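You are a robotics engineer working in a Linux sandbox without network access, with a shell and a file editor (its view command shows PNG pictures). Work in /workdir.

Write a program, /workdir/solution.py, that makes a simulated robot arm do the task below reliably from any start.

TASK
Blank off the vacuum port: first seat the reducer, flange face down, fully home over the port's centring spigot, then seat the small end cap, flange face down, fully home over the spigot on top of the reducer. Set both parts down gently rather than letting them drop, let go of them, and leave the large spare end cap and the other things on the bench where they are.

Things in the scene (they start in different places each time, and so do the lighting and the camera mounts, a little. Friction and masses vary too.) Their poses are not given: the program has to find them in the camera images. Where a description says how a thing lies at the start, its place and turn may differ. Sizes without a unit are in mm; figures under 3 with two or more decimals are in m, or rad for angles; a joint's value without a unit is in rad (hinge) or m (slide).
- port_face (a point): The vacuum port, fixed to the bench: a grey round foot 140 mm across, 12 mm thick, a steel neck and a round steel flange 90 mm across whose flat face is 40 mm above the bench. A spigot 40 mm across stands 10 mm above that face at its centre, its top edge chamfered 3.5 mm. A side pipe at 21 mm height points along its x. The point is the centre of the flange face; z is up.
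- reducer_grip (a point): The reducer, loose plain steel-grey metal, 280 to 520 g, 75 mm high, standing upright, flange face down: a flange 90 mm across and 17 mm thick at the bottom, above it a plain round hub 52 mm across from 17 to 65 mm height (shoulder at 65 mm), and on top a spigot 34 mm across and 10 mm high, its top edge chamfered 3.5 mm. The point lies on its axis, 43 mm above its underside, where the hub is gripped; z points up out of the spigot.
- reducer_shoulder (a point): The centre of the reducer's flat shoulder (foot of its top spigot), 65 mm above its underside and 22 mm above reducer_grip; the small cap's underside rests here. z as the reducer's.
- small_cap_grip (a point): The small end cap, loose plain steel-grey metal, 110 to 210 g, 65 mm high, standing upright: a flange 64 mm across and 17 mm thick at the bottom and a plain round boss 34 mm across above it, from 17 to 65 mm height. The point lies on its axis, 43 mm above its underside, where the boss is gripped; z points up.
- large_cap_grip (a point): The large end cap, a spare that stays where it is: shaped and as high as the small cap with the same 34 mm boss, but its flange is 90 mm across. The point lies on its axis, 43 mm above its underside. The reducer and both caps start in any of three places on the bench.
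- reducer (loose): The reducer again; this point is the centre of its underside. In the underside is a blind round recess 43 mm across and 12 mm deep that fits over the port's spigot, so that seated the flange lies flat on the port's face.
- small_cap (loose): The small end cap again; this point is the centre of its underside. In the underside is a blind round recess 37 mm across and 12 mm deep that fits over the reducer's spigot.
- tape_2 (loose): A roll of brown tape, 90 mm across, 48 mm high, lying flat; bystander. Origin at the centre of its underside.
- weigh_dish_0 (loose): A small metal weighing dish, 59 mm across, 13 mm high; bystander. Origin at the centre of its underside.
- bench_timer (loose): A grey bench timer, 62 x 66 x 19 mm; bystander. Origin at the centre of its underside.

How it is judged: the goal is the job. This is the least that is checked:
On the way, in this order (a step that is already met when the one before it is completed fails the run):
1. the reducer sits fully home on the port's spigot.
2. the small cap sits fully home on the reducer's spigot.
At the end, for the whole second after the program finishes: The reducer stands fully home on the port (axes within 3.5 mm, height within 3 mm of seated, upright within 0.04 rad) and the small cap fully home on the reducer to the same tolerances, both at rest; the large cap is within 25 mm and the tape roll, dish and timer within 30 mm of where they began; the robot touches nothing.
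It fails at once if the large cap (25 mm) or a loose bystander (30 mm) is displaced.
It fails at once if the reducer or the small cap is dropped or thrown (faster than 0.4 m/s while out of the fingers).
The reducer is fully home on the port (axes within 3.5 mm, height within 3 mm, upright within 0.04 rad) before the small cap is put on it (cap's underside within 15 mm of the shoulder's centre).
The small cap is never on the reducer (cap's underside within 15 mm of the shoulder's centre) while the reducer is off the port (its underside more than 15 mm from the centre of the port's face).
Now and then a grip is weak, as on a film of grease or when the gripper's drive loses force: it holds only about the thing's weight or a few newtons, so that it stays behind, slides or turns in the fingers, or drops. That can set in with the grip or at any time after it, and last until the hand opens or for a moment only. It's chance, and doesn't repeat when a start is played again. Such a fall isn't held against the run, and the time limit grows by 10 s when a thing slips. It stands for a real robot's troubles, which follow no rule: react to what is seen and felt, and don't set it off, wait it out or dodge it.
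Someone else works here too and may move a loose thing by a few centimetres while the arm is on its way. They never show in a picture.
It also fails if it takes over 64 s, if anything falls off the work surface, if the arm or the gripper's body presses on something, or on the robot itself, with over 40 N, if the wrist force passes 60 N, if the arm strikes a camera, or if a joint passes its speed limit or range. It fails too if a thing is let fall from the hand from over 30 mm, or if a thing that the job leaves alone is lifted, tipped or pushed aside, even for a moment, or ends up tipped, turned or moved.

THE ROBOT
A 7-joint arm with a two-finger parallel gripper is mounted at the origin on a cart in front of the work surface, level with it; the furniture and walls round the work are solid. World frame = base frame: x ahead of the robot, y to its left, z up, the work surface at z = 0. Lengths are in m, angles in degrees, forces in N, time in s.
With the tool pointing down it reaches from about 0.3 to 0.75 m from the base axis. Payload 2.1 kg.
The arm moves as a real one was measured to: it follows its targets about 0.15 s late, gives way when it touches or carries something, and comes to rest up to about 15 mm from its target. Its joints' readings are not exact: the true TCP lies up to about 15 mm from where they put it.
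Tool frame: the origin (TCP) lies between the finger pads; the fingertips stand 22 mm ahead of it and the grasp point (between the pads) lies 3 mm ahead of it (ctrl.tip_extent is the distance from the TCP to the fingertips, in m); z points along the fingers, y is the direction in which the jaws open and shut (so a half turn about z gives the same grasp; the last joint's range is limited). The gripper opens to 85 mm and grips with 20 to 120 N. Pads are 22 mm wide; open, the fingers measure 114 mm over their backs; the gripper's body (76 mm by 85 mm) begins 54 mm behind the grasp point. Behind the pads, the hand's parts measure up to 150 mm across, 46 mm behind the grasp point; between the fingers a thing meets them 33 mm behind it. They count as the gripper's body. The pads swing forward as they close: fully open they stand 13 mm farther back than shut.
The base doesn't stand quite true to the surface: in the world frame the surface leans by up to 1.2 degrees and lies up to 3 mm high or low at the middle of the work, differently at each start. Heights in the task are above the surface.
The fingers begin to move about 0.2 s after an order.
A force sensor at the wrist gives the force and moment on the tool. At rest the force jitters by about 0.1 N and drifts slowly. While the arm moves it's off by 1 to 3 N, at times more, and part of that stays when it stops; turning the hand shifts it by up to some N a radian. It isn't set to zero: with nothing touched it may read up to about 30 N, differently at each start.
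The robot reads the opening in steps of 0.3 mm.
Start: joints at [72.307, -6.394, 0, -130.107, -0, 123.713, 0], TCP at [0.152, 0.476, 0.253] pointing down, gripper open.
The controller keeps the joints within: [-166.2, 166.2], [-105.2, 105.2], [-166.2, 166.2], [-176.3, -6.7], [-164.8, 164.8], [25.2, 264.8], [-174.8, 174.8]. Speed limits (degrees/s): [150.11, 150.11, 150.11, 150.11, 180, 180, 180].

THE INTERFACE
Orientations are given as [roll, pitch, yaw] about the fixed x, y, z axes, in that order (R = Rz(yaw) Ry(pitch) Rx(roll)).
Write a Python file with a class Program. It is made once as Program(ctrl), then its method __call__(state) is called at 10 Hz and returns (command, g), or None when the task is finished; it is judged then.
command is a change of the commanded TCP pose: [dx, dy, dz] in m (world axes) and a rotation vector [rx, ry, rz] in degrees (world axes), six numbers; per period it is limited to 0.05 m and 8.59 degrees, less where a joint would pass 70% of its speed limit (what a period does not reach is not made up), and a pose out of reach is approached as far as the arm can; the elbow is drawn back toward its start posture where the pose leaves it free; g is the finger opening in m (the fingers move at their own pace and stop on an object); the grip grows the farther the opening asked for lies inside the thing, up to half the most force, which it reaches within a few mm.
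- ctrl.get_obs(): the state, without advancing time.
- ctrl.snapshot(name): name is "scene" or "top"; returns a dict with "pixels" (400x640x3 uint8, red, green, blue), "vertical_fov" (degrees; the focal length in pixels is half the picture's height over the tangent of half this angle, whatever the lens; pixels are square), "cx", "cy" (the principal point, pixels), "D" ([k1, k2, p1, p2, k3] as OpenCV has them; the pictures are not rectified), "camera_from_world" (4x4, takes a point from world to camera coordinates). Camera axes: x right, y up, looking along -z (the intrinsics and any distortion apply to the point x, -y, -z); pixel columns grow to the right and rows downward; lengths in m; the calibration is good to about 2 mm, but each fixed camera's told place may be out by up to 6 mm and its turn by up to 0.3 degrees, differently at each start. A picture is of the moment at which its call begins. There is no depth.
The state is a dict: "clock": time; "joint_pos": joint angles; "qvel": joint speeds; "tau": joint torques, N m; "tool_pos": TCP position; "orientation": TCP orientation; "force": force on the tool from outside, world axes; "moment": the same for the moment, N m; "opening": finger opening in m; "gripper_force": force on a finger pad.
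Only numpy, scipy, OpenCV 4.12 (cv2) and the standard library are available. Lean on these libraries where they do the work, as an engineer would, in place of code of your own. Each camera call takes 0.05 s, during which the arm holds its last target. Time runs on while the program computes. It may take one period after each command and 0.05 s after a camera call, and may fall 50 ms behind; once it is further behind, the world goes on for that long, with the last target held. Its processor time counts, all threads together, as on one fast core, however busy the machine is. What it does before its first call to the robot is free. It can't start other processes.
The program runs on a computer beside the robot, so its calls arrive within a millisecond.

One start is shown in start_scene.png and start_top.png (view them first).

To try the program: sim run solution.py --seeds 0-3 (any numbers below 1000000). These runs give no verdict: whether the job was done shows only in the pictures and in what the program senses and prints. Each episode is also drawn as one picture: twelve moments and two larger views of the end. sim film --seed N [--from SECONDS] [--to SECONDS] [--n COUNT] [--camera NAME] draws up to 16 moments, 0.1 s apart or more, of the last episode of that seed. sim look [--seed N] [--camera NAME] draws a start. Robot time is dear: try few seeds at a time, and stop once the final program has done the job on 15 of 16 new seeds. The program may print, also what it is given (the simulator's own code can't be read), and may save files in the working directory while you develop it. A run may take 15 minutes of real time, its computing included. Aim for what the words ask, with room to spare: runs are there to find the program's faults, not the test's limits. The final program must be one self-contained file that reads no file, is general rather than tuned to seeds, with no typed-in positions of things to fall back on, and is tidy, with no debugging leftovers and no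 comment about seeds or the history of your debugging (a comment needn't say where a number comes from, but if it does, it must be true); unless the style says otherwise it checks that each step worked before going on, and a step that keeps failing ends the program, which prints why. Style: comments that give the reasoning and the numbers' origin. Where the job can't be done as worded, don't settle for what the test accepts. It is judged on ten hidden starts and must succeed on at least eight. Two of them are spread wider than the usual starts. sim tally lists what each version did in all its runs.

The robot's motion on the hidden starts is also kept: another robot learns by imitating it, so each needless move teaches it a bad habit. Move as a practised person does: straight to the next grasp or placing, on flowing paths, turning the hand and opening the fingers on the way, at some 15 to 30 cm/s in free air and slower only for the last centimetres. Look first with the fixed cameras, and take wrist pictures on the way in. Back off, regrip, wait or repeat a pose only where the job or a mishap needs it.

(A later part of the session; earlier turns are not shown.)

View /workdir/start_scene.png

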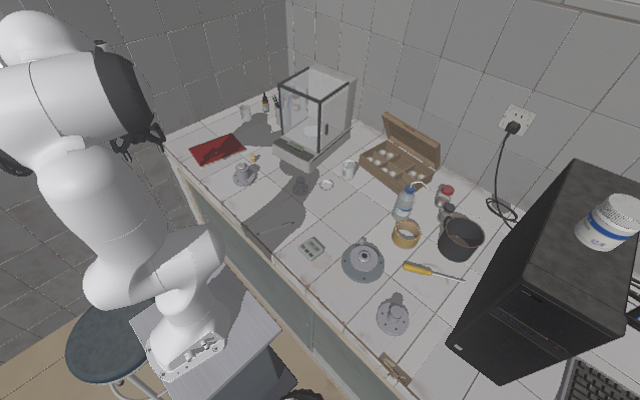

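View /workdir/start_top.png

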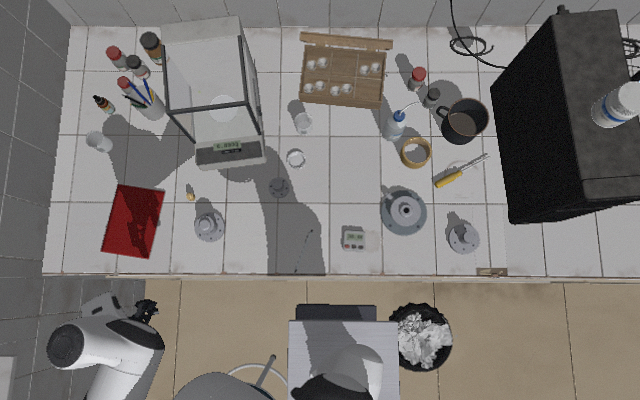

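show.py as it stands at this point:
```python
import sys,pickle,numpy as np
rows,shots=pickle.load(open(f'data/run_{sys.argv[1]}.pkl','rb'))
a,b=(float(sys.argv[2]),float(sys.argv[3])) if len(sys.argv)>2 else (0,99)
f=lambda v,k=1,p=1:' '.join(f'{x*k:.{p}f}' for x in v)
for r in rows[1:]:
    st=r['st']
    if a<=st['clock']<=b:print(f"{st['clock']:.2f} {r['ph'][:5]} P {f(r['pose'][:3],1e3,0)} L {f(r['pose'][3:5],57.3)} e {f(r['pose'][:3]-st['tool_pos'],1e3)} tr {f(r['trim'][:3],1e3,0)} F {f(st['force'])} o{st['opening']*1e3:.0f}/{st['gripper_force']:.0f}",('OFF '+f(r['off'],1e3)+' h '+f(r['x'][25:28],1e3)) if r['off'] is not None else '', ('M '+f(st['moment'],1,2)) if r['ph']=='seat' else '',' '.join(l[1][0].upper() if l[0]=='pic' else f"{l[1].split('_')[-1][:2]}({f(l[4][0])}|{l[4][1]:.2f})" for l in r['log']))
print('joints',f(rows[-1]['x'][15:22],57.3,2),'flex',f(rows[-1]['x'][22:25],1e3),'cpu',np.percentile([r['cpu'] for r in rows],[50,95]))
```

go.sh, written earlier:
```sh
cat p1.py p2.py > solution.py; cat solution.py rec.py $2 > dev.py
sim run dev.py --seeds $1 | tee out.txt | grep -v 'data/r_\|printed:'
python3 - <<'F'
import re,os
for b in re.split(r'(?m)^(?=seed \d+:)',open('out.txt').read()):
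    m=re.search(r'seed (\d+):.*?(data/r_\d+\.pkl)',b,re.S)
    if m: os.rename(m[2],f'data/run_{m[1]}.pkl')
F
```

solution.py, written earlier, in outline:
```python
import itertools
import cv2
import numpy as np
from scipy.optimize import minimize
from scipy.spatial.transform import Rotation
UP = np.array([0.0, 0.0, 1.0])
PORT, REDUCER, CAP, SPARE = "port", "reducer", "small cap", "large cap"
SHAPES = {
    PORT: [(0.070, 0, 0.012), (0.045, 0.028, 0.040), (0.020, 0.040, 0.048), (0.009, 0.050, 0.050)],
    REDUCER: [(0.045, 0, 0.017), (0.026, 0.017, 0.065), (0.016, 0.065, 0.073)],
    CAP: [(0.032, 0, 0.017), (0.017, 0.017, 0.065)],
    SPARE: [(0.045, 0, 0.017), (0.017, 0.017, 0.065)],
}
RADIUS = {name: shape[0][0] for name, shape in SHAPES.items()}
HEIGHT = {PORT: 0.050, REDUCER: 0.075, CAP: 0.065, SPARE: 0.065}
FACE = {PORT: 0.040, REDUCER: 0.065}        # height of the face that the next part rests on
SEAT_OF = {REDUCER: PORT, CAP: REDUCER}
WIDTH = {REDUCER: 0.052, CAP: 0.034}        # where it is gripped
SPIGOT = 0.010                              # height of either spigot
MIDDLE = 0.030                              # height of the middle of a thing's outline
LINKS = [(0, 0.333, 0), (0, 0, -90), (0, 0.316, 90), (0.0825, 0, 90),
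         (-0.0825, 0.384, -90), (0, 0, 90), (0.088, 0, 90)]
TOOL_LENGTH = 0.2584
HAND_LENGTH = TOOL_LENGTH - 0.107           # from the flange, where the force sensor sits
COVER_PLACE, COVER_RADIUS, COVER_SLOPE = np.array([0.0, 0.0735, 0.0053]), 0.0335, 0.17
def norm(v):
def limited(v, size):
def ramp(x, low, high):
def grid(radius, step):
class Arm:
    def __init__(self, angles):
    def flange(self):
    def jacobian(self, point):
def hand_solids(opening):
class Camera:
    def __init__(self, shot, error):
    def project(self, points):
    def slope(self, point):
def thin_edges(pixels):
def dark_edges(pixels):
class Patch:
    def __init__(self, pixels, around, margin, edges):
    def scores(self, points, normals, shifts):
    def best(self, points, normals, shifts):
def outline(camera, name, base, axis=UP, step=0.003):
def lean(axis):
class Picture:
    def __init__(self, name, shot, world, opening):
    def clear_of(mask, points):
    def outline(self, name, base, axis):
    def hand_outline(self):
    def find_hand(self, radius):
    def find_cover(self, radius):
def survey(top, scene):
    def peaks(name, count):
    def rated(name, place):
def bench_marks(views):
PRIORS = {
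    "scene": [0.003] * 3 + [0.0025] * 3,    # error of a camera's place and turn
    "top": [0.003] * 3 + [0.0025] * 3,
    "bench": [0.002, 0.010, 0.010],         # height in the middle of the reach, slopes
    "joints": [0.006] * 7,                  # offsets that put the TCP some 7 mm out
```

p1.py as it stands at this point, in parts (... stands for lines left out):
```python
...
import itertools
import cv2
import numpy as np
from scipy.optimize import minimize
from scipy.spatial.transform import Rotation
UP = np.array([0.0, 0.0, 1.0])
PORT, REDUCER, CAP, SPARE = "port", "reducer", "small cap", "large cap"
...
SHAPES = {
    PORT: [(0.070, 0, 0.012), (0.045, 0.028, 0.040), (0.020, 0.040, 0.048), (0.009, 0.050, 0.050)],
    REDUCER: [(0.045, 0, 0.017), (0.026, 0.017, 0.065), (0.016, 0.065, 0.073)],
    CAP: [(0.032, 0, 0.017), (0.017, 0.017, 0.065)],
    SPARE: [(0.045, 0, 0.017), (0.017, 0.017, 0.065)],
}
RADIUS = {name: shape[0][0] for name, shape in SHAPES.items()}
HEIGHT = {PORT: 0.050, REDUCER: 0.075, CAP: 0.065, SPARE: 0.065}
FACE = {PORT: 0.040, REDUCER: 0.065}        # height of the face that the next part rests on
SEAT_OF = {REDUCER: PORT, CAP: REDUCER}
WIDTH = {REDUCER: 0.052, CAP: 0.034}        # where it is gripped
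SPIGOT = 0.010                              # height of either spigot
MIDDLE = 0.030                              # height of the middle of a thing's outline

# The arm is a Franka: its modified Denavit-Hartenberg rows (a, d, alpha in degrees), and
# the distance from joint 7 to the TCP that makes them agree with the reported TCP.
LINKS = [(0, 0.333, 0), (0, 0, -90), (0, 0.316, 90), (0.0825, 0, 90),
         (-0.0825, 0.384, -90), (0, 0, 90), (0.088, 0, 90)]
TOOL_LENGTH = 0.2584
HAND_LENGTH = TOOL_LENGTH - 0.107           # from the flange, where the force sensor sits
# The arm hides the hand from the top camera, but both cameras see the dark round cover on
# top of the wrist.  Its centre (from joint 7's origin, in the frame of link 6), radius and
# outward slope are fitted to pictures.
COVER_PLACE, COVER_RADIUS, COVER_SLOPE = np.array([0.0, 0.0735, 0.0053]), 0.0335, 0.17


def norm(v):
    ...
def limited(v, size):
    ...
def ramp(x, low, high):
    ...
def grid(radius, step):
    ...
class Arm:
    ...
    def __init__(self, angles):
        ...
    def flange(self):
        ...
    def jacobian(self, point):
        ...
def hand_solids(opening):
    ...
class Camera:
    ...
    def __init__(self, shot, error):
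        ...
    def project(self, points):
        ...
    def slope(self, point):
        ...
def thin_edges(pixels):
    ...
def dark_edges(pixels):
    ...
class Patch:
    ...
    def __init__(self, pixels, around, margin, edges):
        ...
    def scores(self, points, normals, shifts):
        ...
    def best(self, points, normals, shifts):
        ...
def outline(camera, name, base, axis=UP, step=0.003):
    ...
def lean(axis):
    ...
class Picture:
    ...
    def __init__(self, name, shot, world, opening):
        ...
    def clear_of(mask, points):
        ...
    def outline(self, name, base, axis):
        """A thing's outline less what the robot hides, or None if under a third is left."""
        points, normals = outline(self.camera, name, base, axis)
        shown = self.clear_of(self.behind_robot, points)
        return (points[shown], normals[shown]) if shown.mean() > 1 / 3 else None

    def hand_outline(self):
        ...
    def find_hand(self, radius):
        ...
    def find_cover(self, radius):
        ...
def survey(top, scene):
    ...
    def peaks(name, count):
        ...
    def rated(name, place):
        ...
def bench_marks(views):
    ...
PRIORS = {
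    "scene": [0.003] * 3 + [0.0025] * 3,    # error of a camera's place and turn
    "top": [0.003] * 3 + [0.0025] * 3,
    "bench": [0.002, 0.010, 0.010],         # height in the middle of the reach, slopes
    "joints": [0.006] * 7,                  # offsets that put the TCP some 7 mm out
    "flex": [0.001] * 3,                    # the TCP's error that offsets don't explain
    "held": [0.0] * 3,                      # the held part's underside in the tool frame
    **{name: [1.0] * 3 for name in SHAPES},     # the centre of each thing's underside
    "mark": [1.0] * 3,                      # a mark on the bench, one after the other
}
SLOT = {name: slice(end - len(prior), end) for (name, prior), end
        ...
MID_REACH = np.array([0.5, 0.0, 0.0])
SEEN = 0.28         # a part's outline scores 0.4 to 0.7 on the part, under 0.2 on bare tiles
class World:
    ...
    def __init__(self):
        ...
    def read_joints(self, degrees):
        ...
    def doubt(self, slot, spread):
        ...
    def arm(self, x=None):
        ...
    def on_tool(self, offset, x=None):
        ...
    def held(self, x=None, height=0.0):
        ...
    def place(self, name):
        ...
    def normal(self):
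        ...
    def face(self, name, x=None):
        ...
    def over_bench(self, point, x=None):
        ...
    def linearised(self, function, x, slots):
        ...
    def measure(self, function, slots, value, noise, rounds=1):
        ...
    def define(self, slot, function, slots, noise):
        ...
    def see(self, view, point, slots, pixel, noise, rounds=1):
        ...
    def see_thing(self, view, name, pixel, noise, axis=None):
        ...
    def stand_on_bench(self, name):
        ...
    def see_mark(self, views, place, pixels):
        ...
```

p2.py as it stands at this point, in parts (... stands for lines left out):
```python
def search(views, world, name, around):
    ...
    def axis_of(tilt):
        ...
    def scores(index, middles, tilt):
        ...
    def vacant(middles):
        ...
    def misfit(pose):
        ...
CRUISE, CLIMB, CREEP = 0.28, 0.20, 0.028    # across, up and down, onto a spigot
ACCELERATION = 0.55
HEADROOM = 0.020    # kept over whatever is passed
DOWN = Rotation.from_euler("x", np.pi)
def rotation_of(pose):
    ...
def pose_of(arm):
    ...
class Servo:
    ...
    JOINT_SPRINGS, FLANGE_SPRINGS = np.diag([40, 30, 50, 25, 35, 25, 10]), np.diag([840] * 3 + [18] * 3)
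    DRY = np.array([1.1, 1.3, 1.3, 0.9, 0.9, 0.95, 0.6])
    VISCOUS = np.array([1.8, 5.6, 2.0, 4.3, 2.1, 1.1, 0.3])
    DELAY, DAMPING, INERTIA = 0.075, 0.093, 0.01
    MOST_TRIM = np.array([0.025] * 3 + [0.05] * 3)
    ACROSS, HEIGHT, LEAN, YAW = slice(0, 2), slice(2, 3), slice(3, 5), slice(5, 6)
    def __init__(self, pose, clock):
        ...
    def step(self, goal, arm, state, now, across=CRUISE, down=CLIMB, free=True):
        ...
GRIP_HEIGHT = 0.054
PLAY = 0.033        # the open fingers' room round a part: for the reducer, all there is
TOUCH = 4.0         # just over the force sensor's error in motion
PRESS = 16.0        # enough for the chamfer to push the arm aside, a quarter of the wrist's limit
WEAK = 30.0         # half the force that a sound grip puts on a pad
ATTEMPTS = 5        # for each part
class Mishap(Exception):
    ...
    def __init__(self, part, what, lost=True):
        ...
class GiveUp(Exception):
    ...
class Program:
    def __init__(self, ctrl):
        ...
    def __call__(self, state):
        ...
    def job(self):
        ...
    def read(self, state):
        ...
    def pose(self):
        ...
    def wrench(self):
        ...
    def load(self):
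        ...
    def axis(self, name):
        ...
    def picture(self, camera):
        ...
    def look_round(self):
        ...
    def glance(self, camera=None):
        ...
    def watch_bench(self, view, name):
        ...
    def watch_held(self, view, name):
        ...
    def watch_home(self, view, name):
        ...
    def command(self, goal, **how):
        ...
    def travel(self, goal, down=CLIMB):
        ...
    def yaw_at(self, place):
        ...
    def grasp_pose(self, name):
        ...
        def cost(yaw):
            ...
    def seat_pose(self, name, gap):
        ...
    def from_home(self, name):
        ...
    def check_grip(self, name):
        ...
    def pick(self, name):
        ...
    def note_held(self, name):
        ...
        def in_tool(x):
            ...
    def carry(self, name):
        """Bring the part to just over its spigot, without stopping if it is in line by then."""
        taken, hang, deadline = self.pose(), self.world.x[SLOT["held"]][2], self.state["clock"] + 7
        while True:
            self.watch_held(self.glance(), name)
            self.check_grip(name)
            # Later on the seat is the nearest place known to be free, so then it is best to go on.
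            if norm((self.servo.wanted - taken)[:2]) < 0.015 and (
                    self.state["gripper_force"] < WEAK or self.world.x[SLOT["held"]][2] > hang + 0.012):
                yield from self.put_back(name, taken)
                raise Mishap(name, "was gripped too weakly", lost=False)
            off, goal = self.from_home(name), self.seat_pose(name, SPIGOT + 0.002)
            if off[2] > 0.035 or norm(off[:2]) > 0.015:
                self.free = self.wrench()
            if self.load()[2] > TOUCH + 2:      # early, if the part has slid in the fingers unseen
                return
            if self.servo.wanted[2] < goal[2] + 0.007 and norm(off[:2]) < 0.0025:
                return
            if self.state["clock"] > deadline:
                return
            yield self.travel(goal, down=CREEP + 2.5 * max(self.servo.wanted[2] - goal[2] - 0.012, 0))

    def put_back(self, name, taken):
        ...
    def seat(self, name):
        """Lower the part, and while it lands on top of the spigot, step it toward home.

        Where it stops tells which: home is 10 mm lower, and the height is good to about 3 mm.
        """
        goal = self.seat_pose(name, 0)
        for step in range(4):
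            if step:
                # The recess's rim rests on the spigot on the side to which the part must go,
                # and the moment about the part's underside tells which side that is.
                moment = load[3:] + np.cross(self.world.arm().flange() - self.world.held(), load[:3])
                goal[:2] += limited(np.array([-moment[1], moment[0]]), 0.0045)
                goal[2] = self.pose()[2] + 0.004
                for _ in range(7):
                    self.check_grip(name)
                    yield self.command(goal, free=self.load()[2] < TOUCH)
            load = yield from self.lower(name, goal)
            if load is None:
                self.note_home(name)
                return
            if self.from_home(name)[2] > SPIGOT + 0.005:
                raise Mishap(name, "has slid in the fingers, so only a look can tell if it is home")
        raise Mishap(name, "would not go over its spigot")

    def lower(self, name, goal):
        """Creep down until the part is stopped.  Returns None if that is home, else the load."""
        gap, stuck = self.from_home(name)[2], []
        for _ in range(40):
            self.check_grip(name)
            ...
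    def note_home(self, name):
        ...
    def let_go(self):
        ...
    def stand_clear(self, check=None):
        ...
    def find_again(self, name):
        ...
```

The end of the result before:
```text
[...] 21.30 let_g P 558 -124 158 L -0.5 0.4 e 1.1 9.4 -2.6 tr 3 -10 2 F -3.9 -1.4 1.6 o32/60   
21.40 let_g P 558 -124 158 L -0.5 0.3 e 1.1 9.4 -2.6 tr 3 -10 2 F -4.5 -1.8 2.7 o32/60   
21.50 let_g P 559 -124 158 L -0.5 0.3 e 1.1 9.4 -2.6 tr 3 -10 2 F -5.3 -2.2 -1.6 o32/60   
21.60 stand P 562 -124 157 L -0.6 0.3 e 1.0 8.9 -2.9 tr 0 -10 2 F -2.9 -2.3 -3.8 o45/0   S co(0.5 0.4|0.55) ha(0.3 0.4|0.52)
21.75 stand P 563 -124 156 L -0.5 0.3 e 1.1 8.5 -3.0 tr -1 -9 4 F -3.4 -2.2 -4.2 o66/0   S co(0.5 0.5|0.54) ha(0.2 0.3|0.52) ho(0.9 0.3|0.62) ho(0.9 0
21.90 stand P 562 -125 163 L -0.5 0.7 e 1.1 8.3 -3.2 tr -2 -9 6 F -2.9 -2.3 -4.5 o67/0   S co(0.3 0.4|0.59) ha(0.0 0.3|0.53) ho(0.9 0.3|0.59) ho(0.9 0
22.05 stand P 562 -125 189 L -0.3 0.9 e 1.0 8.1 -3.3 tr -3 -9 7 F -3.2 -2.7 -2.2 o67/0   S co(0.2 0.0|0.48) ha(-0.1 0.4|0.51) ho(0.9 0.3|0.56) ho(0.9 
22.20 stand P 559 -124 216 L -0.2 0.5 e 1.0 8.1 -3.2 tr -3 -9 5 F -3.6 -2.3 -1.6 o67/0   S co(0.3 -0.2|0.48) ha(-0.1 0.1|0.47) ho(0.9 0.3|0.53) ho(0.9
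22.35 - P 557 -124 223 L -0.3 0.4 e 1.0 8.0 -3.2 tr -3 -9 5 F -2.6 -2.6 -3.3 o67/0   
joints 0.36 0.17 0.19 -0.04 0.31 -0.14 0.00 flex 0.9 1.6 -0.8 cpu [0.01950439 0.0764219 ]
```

```bash
cd /workdir; cat > t3.py <<'E'
from solution import *
import pickle,sys
np.set_printoptions(precision=2,suppress=True,linewidth=190,floatmode='fixed',sign=' ')
rows,_=pickle.load(open(f'data/run_{sys.argv[1]}.pkl','rb'));p=np.array([.152,.476,.253]);R=Rotation.from_euler('z',72.307,degrees=True)*DOWN
for a,b in zip(rows,rows[1:]):
    p=p+a['cmd'][0][:3];R=Rotation.from_rotvec(a['cmd'][0][3:],degrees=True)*R;st=b['st']
    if float(sys.argv[2])<st['clock']<float(sys.argv[3]):
        A=Arm(np.radians(st['joint_pos']));J=A.jacobian(A.tcp);G=A.jacobian(A.flange());K=Servo.JOINT_SPRINGS+G.T@Servo.FLANGE_SPRINGS@G
        e=np.r_[p-st['tool_pos'],(R*Rotation.from_matrix(A.frame).inv()).as_rotvec()]
        print('%.2f'%st['clock'],b['ph'],'v',st['qvel'][[1,3,5]],'wantv',np.degrees(np.linalg.pinv(J)@(b['want']-a['want']))[[1,3,5]]/.15,'tq',(K@np.linalg.pinv(J)@e)[[1,3,5]],'trimtq',(K@np.linalg.pinv(J)@b['trim'])[[1,3,5]],(b['pose']-b['want'])[:3]*1e3)
E
python3 t3.py 9 5.6 7.1;echo; python3 t3.py 9 17.6 19.4; echo; python3 t3.py 9 12.2 13.5; python3 show.py 10 | grep seat | head -62 | cut -c1-150 | awk '{$3=$4=$5=$6=$10=$11=$12=$13="";print}'
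```

```text
5.70 carry v [ 13.51  23.69 -16.90] wantv [ 14.16   7.64   4.99] tq [ 0.29  7.56 -0.28] trimtq [-2.17  3.04  0.12] [-9.94 53.63  7.40]
5.85 carry v [12.66 14.37 -1.86] wantv [ 9.07  4.77  3.36] tq [ 5.20  2.05  1.56] trimtq [-2.48  2.95  0.22] [-4.15 31.60 15.05]
6.00 carry v [ 14.72   7.04   4.51] wantv [ 5.74 -1.03  6.27] tq [ 3.14  1.60  1.52] trimtq [-2.98  2.95  0.41] [  0.00  11.68  14.22]
6.15 carry v [ 8.58  3.07  5.91] wantv [ 3.44 -0.74  3.93] tq [ 0.46  0.29  1.58] trimtq [-4.07  3.12  0.65] [ 2.42  1.25  7.88]
6.30 carry v [ 3.37 -0.03  4.96] wantv [ 3.02 -0.52  3.35] tq [-1.71  0.11  1.54] trimtq [-4.60  2.65  0.71] [ 4.08 -0.46  5.35]
6.45 carry v [ 0.03 -2.67  4.55] wantv [ 3.02 -0.53  3.38] tq [-1.51 -0.92  1.35] trimtq [-4.73  1.96  0.68] [ 4.78  0.54  6.36]
6.60 carry v [-0.06 -4.22  5.18] wantv [ 0.32 -0.11  0.41] tq [-1.00 -1.35  1.23] trimtq [-5.01  1.83  0.68] [ 3.25  0.02  3.50]
6.75 seat v [ 0.01 -3.94  4.54] wantv [ 2.02 -0.36  2.27] tq [-3.56  0.81  1.29] trimtq [-5.23  2.03  0.69] [ 0.96  0.36  2.23]
6.90 seat v [-0.05  0.01  0.63] wantv [ 2.11 -0.23  2.24] tq [-2.72  0.86  1.34] trimtq [-5.44  2.17  0.68] [-0.37 -0.44  3.49]
7.00 seat v [-0.01 -0.98  2.06] wantv [ 2.10 -0.23  2.23] tq [-1.54  0.10  1.27] trimtq [-5.36  2.11  0.62] [-0.34 -0.83  6.03]

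17.75 carry v [ 10.49  27.23 -18.30] wantv [ 13.86   7.00   6.03] tq [-1.33  8.80  0.05] trimtq [-1.72  2.89  0.28] [-8.73 38.23  2.61]
17.90 carry v [ 10.20  12.10   0.21] wantv [ 8.01  0.39  7.06] tq [ 5.99  0.35  1.51] trimtq [-1.89  2.44  0.31] [-1.36 17.88 18.99]
18.05 carry v [ 13.01   2.16   9.60] wantv [ 3.00 -2.16  4.94] tq [ 5.07 -1.72  1.32] trimtq [-2.28  2.23  0.43] [  2.52   2.91  15.83]
18.20 carry v [ 8.25 -0.04  7.67] wantv [ 2.38 -1.46  3.66] tq [ 0.18 -1.45  1.32] trimtq [-3.16  1.99  0.51] [ 4.66 -2.93  6.66]
18.35 carry v [-0.28 -4.24  5.73] wantv [ 2.50 -1.30  3.64] tq [-1.87 -1.60  1.26] trimtq [-3.71  1.29  0.46] [ 5.81 -1.49  4.29]
18.50 carry v [-0.07 -4.42  5.67] wantv [ 1.02 -0.52  1.47] tq [-1.99 -1.87  1.11] trimtq [-4.48  1.15  0.40] [ 5.02 -0.42  1.96]
18.65 carry v [ 0.03 -4.00  4.34] wantv [-0.02 -0.02 -0.00] tq [-3.99 -0.23  1.09] trimtq [-5.39  1.44  0.40] [ 3.06 -0.73 -2.36]
18.80 carry v [-1.41 -0.97 -0.21] wantv [-0.01 -0.01 -0.00] tq [-5.93  1.01  0.80] trimtq [-5.87  1.41  0.29] [ 2.77 -0.24 -3.61]
18.95 seat v [-3.60 -1.92  0.01] wantv [ 1.62 -0.96  2.49] tq [-5.64  0.79  0.45] trimtq [-5.94  1.37  0.16] [ 2.08 -0.16  1.13]
19.10 seat v [-2.97 -2.21 -0.02] wantv [ 1.71 -0.82  2.46] tq [-2.05 -1.11  0.59] trimtq [-5.59  1.33 -0.01] [ 0.68 -0.55  6.37]
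19.20 seat v [ 0.32 -2.42  0.10] wantv [ 1.69 -0.81  2.43] tq [-0.46 -1.62  0.61] trimtq [-5.21  1.31 -0.04] [-0.83 -0.30  8.56]
19.30 seat v [ 0.11 -3.67  1.85] wantv [ 1.72 -0.79  2.45] tq [-0.02 -1.04  0.97] trimtq [-4.83  1.53  0.09] [-3.25  0.33  8.68]

12.30 pick v [ 16.13  11.07   0.03] wantv [ 18.72   0.74  16.63] tq [ 6.34  0.76  0.83] trimtq [-1.42  0.66 -0.28] [  6.32 -18.35  30.23]
12.45 pick v [ 14.14   7.20   5.09] wantv [11.62 -1.40 12.26] tq [11.19 -3.99  0.96] trimtq [-1.71  0.87 -0.13] [-0.08 -3.68 34.02]
12.60 pick v [ 17.98   0.22  16.67] wantv [ 8.31 -0.52  8.36] tq [ 8.92 -4.74  0.81] trimtq [-1.60  0.77 -0.11] [-0.26  0.67 26.93]
12.75 pick v [12.95 -0.03 13.33] wantv [ 6.01  0.02  5.73] tq [ 4.03 -2.13  0.95] trimtq [-2.10  0.93 -0.04] [  0.81   0.06  14.33]
12.90 pick v [ 5.71 -0.10  6.66] wantv [ 1.33 -0.05  1.34] tq [ 1.31 -0.72  0.97] trimtq [-2.11  0.89 -0.04] [ 1.08  0.19  4.79]
13.05 pick v [ 2.15 -0.00  2.68] wantv [ 0.00  0.00  0.00] tq [-0.68  0.13  0.84] trimtq [-2.11  0.87 -0.04] [ 0.38  1.15  0.04]
13.15 pick v [ 0.17 -0.03 -0.05] wantv [ 0.00  0.00  0.00] tq [-1.65  0.47  0.75] trimtq [-2.10  0.87 -0.04] [-0.08  1.45 -0.95]
13.25 pick v [-0.13  0.09  0.15] wantv [ 0.00  0.00  0.00] tq [-1.79  0.50  0.63] trimtq [-2.10  0.87 -0.04] [-0.02  1.38 -0.96]
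13.35 pick v [-0.00 -0.06 -0.06] wantv [ 0.00  0.00  0.00] tq [-2.00  0.56  0.55] trimtq [-2.10  0.87 -0.04] [ 0.22  1.03 -1.10]
13.45 pick v [ 0.02  0.19  0.75] wantv [ 0.00  0.00  0.00] tq [-1.82  0.25  0.41] trimtq [-2.10  0.87 -0.04] [ 0.67  1.14 -0.43]
6.36 seat     L 0.7 0.6     tr -1 -9 10 F 1.8 9.1 1.1 o50/63 OFF -4.2 -4.1 13.3 h -1.7 -0.1 52.7 M -0.35 0.10 0.01 T co(0.2 -0.2|
6.51 seat     L 0.5 0.6     tr -1 -9 10 F 1.8 8.7 1.8 o50/63 OFF -5.8 -5.2 10.0 h -1.7 -0.1 52.7 M -0.35 0.07 0.01
6.61 seat     L 0.1 0.5     tr -1 -8 10 F 1.6 8.6 2.3 o50/63 OFF -6.1 -6.5 9.0 h -1.7 -0.1 52.7 M -0.38 0.07 0.02
6.71 seat     L -0.1 0.4     tr -1 -8 10 F 1.2 8.4 7.0 o50/64 OFF -5.8 -6.8 8.5 h -1.7 -0.1 52.7 M -0.30 0.27 0.03
6.81 seat     L -0.2 0.3     tr -1 -8 10 F 0.6 8.5 9.6 o50/64 OFF -5.0 -6.4 8.3 h -1.7 -0.1 52.7 M -0.28 0.36 0.03
6.91 seat     L -0.1 0.2     tr -1 -8 10 F -0.2 8.6 11.5 o50/64 OFF -4.6 -6.3 8.2 h -1.7 -0.1 52.7 M -0.22 0.56 0.05
7.01 seat     L -0.1 0.3     tr -1 -8 10 F -0.3 8.6 12.3 o50/64 OFF -4.6 -6.3 8.1 h -1.7 -0.1 52.7 M -0.20 0.61 0.05
7.11 seat     L -0.0 0.3     tr -1 -8 10 F -0.6 8.5 12.8 o50/64 OFF -4.6 -6.3 8.1 h -1.7 -0.1 52.7 M -0.21 0.66 0.06
7.21 seat     L -0.0 0.3     tr -1 -8 10 F -0.7 8.3 13.7 o50/65 OFF -4.6 -6.3 8.0 h -1.7 -0.1 52.7 M -0.22 0.70 0.05
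7.31 seat     L 0.0 0.3     tr -1 -8 10 F -0.8 8.3 14.3 o50/65 OFF -4.6 -6.3 8.0 h -1.7 -0.1 52.7 M -0.24 0.73 0.07
7.41 seat     L 0.0 0.3     tr -1 -8 10 F -0.1 7.8 12.7 o50/65 OFF -4.6 -6.2 8.0 h -1.7 -0.1 52.7 M -0.36 0.50 0.04
7.51 seat     L -0.0 0.3     tr -1 -7 5 F 2.4 7.7 5.0 o50/64 OFF -5.3 -5.2 8.4 h -1.7 -0.1 52.7 M -0.52 -0.14 -0.01
7.61 seat     L -0.0 0.5     tr -0 -8 6 F 1.4 9.1 1.6 o50/64 OFF -7.5 -1.6 9.1 h -1.7 -0.1 52.7 M -0.31 0.10 0.00
7.71 seat     L 0.1 0.6     tr 1 -9 8 F 1.6 9.0 2.3 o50/64 OFF -8.8 1.4 10.1 h -1.7 -0.1 52.7 M -0.26 0.11 0.03
7.81 seat     L 0.2 0.7     tr 1 -9 9 F 1.9 9.2 1.6 o50/64 OFF -9.0 1.6 9.9 h -1.7 -0.1 52.7 M -0.28 0.10 0.03
7.91 seat     L 0.3 0.7     tr 2 -8 10 F 1.5 8.4 1.8 o50/64 OFF -9.0 -0.3 9.8 h -1.7 -0.1 52.7 M -0.36 0.06 0.01
8.01 seat     L 0.3 0.7     tr 3 -8 10 F 1.6 8.2 1.6 o50/64 OFF -8.8 -2.0 10.2 h -1.7 -0.1 52.7 M -0.39 0.06 0.02
8.11 seat     L 0.3 0.6     tr 3 -8 10 F 1.5 8.9 2.2 o50/64 OFF -8.4 -1.9 11.2 h -1.7 -0.1 52.7 M -0.37 0.04 0.01
8.21 seat     L 0.4 0.6     tr 4 -8 10 F 1.4 8.9 1.8 o50/64 OFF -8.4 -0.8 11.1 h -1.7 -0.1 52.7 M -0.34 0.06 0.02
8.31 seat     L 0.4 0.5     tr 4 -8 9 F 1.8 8.8 3.2 o50/64 OFF -7.7 0.0 10.1 h -1.7 -0.1 52.7 M -0.34 0.07 0.02
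8.41 seat     L 0.4 0.2     tr 4 -8 9 F 1.2 9.0 4.8 o50/64 OFF -6.2 -0.1 8.5 h -1.7 -0.1 52.7 M -0.34 0.08 0.01
8.51 seat     L 0.4 0.1     tr 4 -8 9 F 0.6 8.9 9.2 o50/64 OFF -5.5 -0.3 8.1 h -1.7 -0.1 52.7 M -0.27 0.34 0.02
8.61 seat     L 0.5 0.1     tr 4 -8 9 F -0.2 9.0 11.4 o50/64 OFF -5.4 -0.4 8.0 h -1.7 -0.1 52.7 M -0.28 0.46 0.01
8.71 seat     L 0.5 0.1     tr 4 -8 9 F -0.4 9.1 12.4 o50/64 OFF -5.4 -0.4 7.9 h -1.7 -0.1 52.7 M -0.30 0.54 0.02
8.81 seat     L 0.5 0.1     tr 4 -8 9 F -1.1 8.9 14.0 o50/64 OFF -5.3 -0.4 7.8 h -1.7 -0.1 52.7 M -0.30 0.65 0.01
8.91 seat     L 0.5 0.1     tr 4 -8 9 F -1.8 8.8 15.8 o50/65 OFF -5.4 -0.4 7.7 h -1.7 -0.1 52.7 M -0.29 0.80 0.03
9.01 seat     L 0.5 0.1     tr 4 -8 9 F -1.5 9.0 16.0 o50/65 OFF -5.3 -0.4 7.7 h -1.7 -0.1 52.7 M -0.29 0.76 0.02
9.11 seat     L 0.5 0.1     tr 4 -8 9 F -1.6 8.8 16.8 o50/65 OFF -5.2 -0.4 7.6 h -1.7 -0.1 52.7 M -0.29 0.81 0.03
9.21 seat     L 0.5 0.1     tr 4 -8 9 F -1.2 8.2 15.0 o50/65 OFF -5.1 -0.3 7.7 h -1.7 -0.1 52.7 M -0.38 0.65 0.02
9.31 seat     L 0.3 0.0     tr 4 -8 2 F 1.8 7.2 4.5 o50/64 OFF -4.7 0.5 8.2 h -1.7 -0.1 52.7 M -0.67 -0.08 -0.00
9.41 seat     L 0.4 0.3     tr 4 -8 3 F 1.3 8.7 2.0 o50/64 OFF -5.5 3.8 9.0 h -1.7 -0.1 52.7 M -0.31 0.09 0.02
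9.51 seat     L 0.5 0.6     tr 5 -9 5 F 1.8 8.9 1.7 o50/64 OFF -6.7 6.0 9.4 h -1.7 -0.1 52.7 M -0.28 0.07 0.03
9.61 seat     L 0.5 0.7     tr 5 -9 6 F 1.7 9.2 1.6 o50/64 OFF -6.9 5.7 9.3 h -1.7 -0.1 52.7 M -0.31 0.05 0.01
9.71 seat     L 0.4 0.7     tr 5 -9 7 F 1.4 8.6 1.7 o50/64 OFF -6.7 4.1 9.4 h -1.7 -0.1 52.7 M -0.36 0.08 0.02
9.81 seat     L 0.4 0.5     tr 5 -9 7 F 1.3 8.5 1.8 o50/64 OFF -5.6 3.0 10.2 h -1.7 -0.1 52.7 M -0.38 0.06 0.01
9.91 seat     L 0.4 0.4     tr 5 -9 7 F 1.9 8.5 2.0 o50/64 OFF -4.7 3.0 11.0 h -1.7 -0.1 52.7 M -0.36 0.03 0.01
10.01 seat     L 0.4 0.5     tr 5 -9 7 F 1.1 9.0 2.1 o50/64 OFF -4.9 3.6 10.5 h -1.7 -0.1 52.7 M -0.34 0.07 0.01
10.11 seat     L 0.3 0.6     tr 5 -9 7 F 1.6 8.6 4.0 o50/64 OFF -5.1 3.8 8.7 h -1.7 -0.1 52.7 M -0.33 0.03 0.01
10.21 seat     L 0.3 0.5     tr 5 -9 7 F 0.4 9.2 9.1 o50/64 OFF -4.4 3.7 8.5 h -1.7 -0.1 52.7 M -0.32 0.38 0.01
10.31 seat     L 0.3 0.4     tr 5 -9 7 F 0.1 9.2 10.7 o50/64 OFF -4.1 3.7 8.3 h -1.7 -0.1 52.7 M -0.32 0.47 0.02
10.41 seat     L 0.3 0.4     tr 5 -9 7 F -0.0 9.3 11.7 o50/64 OFF -4.0 3.7 8.3 h -1.7 -0.1 52.7 M -0.34 0.55 0.01
10.51 seat     L 0.3 0.4     tr 5 -9 7 F -0.5 9.3 12.8 o50/64 OFF -4.0 3.7 8.2 h -1.7 -0.1 52.7 M -0.34 0.61 -0.00
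10.61 seat     L 0.3 0.4     tr 5 -9 7 F -0.6 9.3 13.7 o50/65 OFF -4.0 3.7 8.2 h -1.7 -0.1 52.7 M -0.35 0.66 -0.01
10.71 seat     L 0.3 0.4     tr 5 -9 7 F -0.7 9.2 14.3 o50/65 OFF -4.0 3.7 8.2 h -1.7 -0.1 52.7 M -0.36 0.70 -0.01
10.81 seat     L 0.3 0.4     tr 5 -9 7 F -0.7 9.3 15.0 o50/65 OFF -4.0 3.7 8.2 h -1.7 -0.1 52.7 M -0.35 0.75 -0.01
10.91 seat     L 0.3 0.4     tr 5 -9 7 F -1.0 9.6 15.6 o50/65 OFF -4.0 3.6 8.1 h -1.7 -0.1 52.7 M -0.31 0.78 -0.00
11.01 seat     L 0.3 0.4     tr 5 -9 7 F 3.2 9.9 7.3 o50/64 OFF -4.5 3.4 8.4 h -1.7 -0.1 52.7 M -0.21 -0.43 0.02
11.11 seat     L 0.3 0.5     tr 3 -9 5 F 1.9 8.8 2.6 o50/64 OFF -5.6 2.2 8.8 h -1.7 -0.1 52.7 M -0.35 0.01 0.01
11.21 seat     L 0.3 0.7     tr 2 -9 7 F 1.8 8.8 1.5 o50/64 OFF -6.9 1.3 9.2 h -1.7 -0.1 52.7 M -0.37 0.08 0.02
11.31 seat     L 0.3 0.8     tr 1 -9 9 F 2.0 8.6 1.6 o50/64 OFF -7.0 1.2 9.4 h -1.7 -0.1 52.7 M -0.35 0.03 0.02
11.41 seat     L 0.3 0.8     tr 0 -9 10 F 1.8 8.9 1.6 o50/63 OFF -7.3 1.6 9.2 h -1.7 -0.1 52.7 M -0.34 0.04 0.02
11.51 seat     L 0.3 0.7     tr -1 -9 10 F 1.9 8.9 1.5 o50/63 OFF -7.0 1.9 9.9 h -1.7 -0.1 52.7 M -0.34 0.07 0.02
11.61 seat     L 0.3 0.6     tr -2 -9 10 F 2.3 8.8 2.2 o50/64 OFF -6.7 1.9 11.3 h -1.7 -0.1 52.7 M -0.33 0.03 0.02
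11.71 seat     L 0.3 0.7     tr -2 -9 10 F 2.2 8.8 2.0 o50/64 OFF -7.7 1.6 11.1 h -1.7 -0.1 52.7 M -0.34 -0.01 0.02
11.81 seat     L 0.3 0.8     tr -2 -9 10 F -3.8 9.1 18.6 o50/66 OFF -9.5 1.2 8.5 h -1.7 -0.1 52.7 M -0.31 1.14 0.01
11.91 seat     L 0.3 0.5     tr -2 -9 10 F 0.4 8.8 8.9 o50/64 OFF -8.5 1.3 8.5 h -1.7 -0.1 52.7 M -0.42 0.32 -0.00
12.01 seat     L 0.3 0.4     tr -2 -9 10 F 0.9 9.0 8.3 o50/64 OFF -8.4 1.3 8.4 h -1.7 -0.1 52.7 M -0.42 0.29 0.00
12.11 seat     L 0.3 0.4     tr -2 -9 10 F -0.3 8.8 10.8 o50/64 OFF -8.4 1.3 8.4 h -1.7 -0.1 52.7 M -0.44 0.58 -0.00
12.21 seat     L 0.3 0.4     tr -2 -9 10 F -0.6 8.6 12.1 o50/64 OFF -8.4 1.3 8.3 h -1.7 -0.1 52.7 M -0.46 0.64 0.01
12.31 seat     L 0.4 0.4     tr -2 -9 10 F -0.8 8.5 12.9 o50/64 OFF -8.4 1.3 8.3 h -1.7 -0.1 52.7 M -0.46 0.67 0.00
12.41 seat     L 0.4 0.4     tr -2 -9 10 F -0.8 8.5 13.8 o50/65 OFF -8.4 1.3 8.2 h -1.7 -0.1 52.7 M -0.48 0.70 -0.00
20.17 seat     L 0.5 1.0     tr 2 -8 10 F 1.7 9.0 0.4 o50/63 OFF -6.7 -5.2 16.6 h -0.5 0.0 53.7 M -0.35 0.06 0.02 S co(0.0 0.0|0.
```

```bash
cd /workdir; cat > t4.py <<'E'
from solution import *
import pickle,sys
np.set_printoptions(precision=3,suppress=True)
D=[]
for sd in sys.argv[1:]:
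    rows,_=pickle.load(open(f'data/run_{sd}.pkl','rb'));n=0
    for r in rows:
        w=np.r_[r['st']['force'],r['st']['moment']]
        if r['off'] is None:free=w;continue
        if r['off'][2]>.0095:free=.6*free+.4*w;n=0
        elif r['ph']=='seat' and r['off'][2]>.006 and (w-free)[2]>7:
            n+=1;u=-r['off'][:2]/norm(r['off'][:2]);D.append((w-free,u*(.019 if r['st']['opening']>.04 else .016),n))
F=np.array([d[0] for d in D]);C=np.array([d[1] for d in D])
y=np.r_[F[:,3]-C[:,1]*F[:,2],F[:,4]+C[:,0]*F[:,2]];x=np.r_[F[:,1],-F[:,0]];print(len(D),x@y/(x@x),y@y/(x@y))
for L in(.204,.25,.28,.31):
    c=np.c_[-(F[:,4]+L*F[:,0]),F[:,3]-L*F[:,1]]/F[:,2:3];print(L,(c-C).mean(0),(c-C).std(0))
E
python3 t4.py 9 10
```

```text
46 0.30255247112263467 0.30996527857175504
0.204 [-0.021  0.003] [0.006 0.005]
0.25 [-0.013  0.002] [0.007 0.004]
0.28 [-0.008  0.002] [0.007 0.004]
0.31 [-0.002  0.001] [0.008 0.005]
```

```bash
cd /workdir; python3 - <<'E'
def rep(a,b):
    global s
    assert a in s,a
    s=s.replace(a,b)
def cut(a,b,new):
    global s
    i=s.index(a);j=s.index(b,i);s=s[:i]+new+s[j:]
s=open('p1.py').read()
rep("# from the flange, where the force sensor sits","# from the arm's flange")
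rep('''or None if under a third is left."""''','''or None if too little is left."""''')
rep("        return (points[shown], normals[shown]) if shown.mean() > 1 / 3 else None",'''        least = 1 / 3 if self.name == "scene" else 0.8      # from above, any rim fits a mere arc
        return (points[shown], normals[shown]) if shown.mean() > least else None''')
open('p1.py','w').write(s)
s=open('p2.py').read()
cut("        goal = self.seat_pose(name, 0)\n","    def lower",'''        goal = self.seat_pose(name, 0)
        for steps_left in (3, 2, 1, 0):
            load = yield from self.lower(name, goal)
            if load is None:
                self.note_home(name)
                return
            if self.from_home(name)[2] > SPIGOT + 0.005:
                raise Mishap(name, "has slid in the fingers, so only a look can tell if it is home")
            if not steps_left:
                raise Mishap(name, "would not go over its spigot")

            # The recess's rim rests on the spigot on the side to which the part must go, at
            # least 5 mm.  The moment about the part's underside tells which side that is; the
            # sensor's own, going by logged contacts, is about the origin of joint 7.
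            moment = load[3:] + np.cross(self.world.arm().origins[6] - self.world.held(), load[:3])
            aim = self.from_home(name) + np.append(limited(np.array([-moment[1], moment[0]]), 0.006), 0.004)
            goal = self.seat_pose(name, 0) + np.r_[aim, 0, 0, 0]
            for period in range(12):
                self.check_grip(name)
                if period > 5 and norm((self.from_home(name) - aim)[:2]) < 0.0015:
                    break
                yield self.command(goal, free=period > 2)

''')
rep("norm(off[:2]) < 0.0025:","norm(off[:2]) < 0.0032:")
open('p2.py','w').write(s)
E
cat > inj_drop.py <<'E'
_Q=Program
class Program(_Q):
    k={}
    def __call__(s,st):
        r=_Q.__call__(s,st)
        if r is None:return r
        h=s.holding
        if h and h not in s.k:
            D=[.17,.11,.06,.02][int(abs(s.scene_eye[0])*1e5+(h==CAP))%4]
            if norm(s.from_home(h)[:2])<D+.05 and s.pose()[2]>.11:s.k[h]=2;print('drop',h,D,round(st['clock'],1))
        for n in s.k:
            if s.k[n]>0:s.k[n]-=1;return r[0],WIDTH[n]+.004
        return r
E
bash go.sh 12-15 inj_drop.py
```

```text
seed 12: ran (25.87 s, 1.27 s of it while the program computed)
  peaks (forces smoothed over 0.04 s; joint_speed as a share of its limit): {'wrist_N': 27.05, 'joint_speed': 0.42}
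    The reducer was gripped too weakly.
    drop reducer 0.06 7.5
    The reducer has slipped out of the fingers.
    drop small cap 0.02 21.7
    Both parts are home.
seed 13: ran (19.78 s, 1.83 s of it while the program computed)
  peaks (forces smoothed over 0.04 s; joint_speed as a share of its limit): {'wrist_N': 11.43, 'joint_speed': 0.42}; upsets: ['reducer was moved 32 mm at 1.5 s']
    drop reducer 0.02 5.4
    The reducer has slipped out of the fingers.
    drop small cap 0.17 13.9
    The small cap has slipped out of the fingers.
    Stopped: the small cap has fallen over or out of sight.
seed 14: ran (24.42 s, 1.87 s of it while the program computed)
  peaks (forces smoothed over 0.04 s; joint_speed as a share of its limit): {'wrist_N': 11.34, 'joint_speed': 0.34}
    drop reducer 0.17 4.7
    The reducer has slipped out of the fingers.
    drop small cap 0.11 19.0
    The small cap has slipped out of the fingers.
    Stopped: the small cap has fallen over or out of sight.
seed 15: ran (21.95 s, 2.85 s of it while the program computed)
  peaks (forces smoothed over 0.04 s; joint_speed as a share of its limit): {'wrist_N': 17.53, 'joint_speed': 0.4}
    drop reducer 0.06 5.6
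    The reducer has slipped out of the fingers.
    drop small cap 0.02 14.2
    The small cap has slid in the fingers, so only a look can tell if it is home.
    Both parts are home.
seed 12 drawn, picture: /workdir/pics/film_43_12.png
seed 13 drawn, picture: /workdir/pics/film_43_13.png
seed 14 drawn, picture: /workdir/pics/film_43_14.png
seed 15 drawn, picture: /workdir/pics/film_43_15.png
4 run
```

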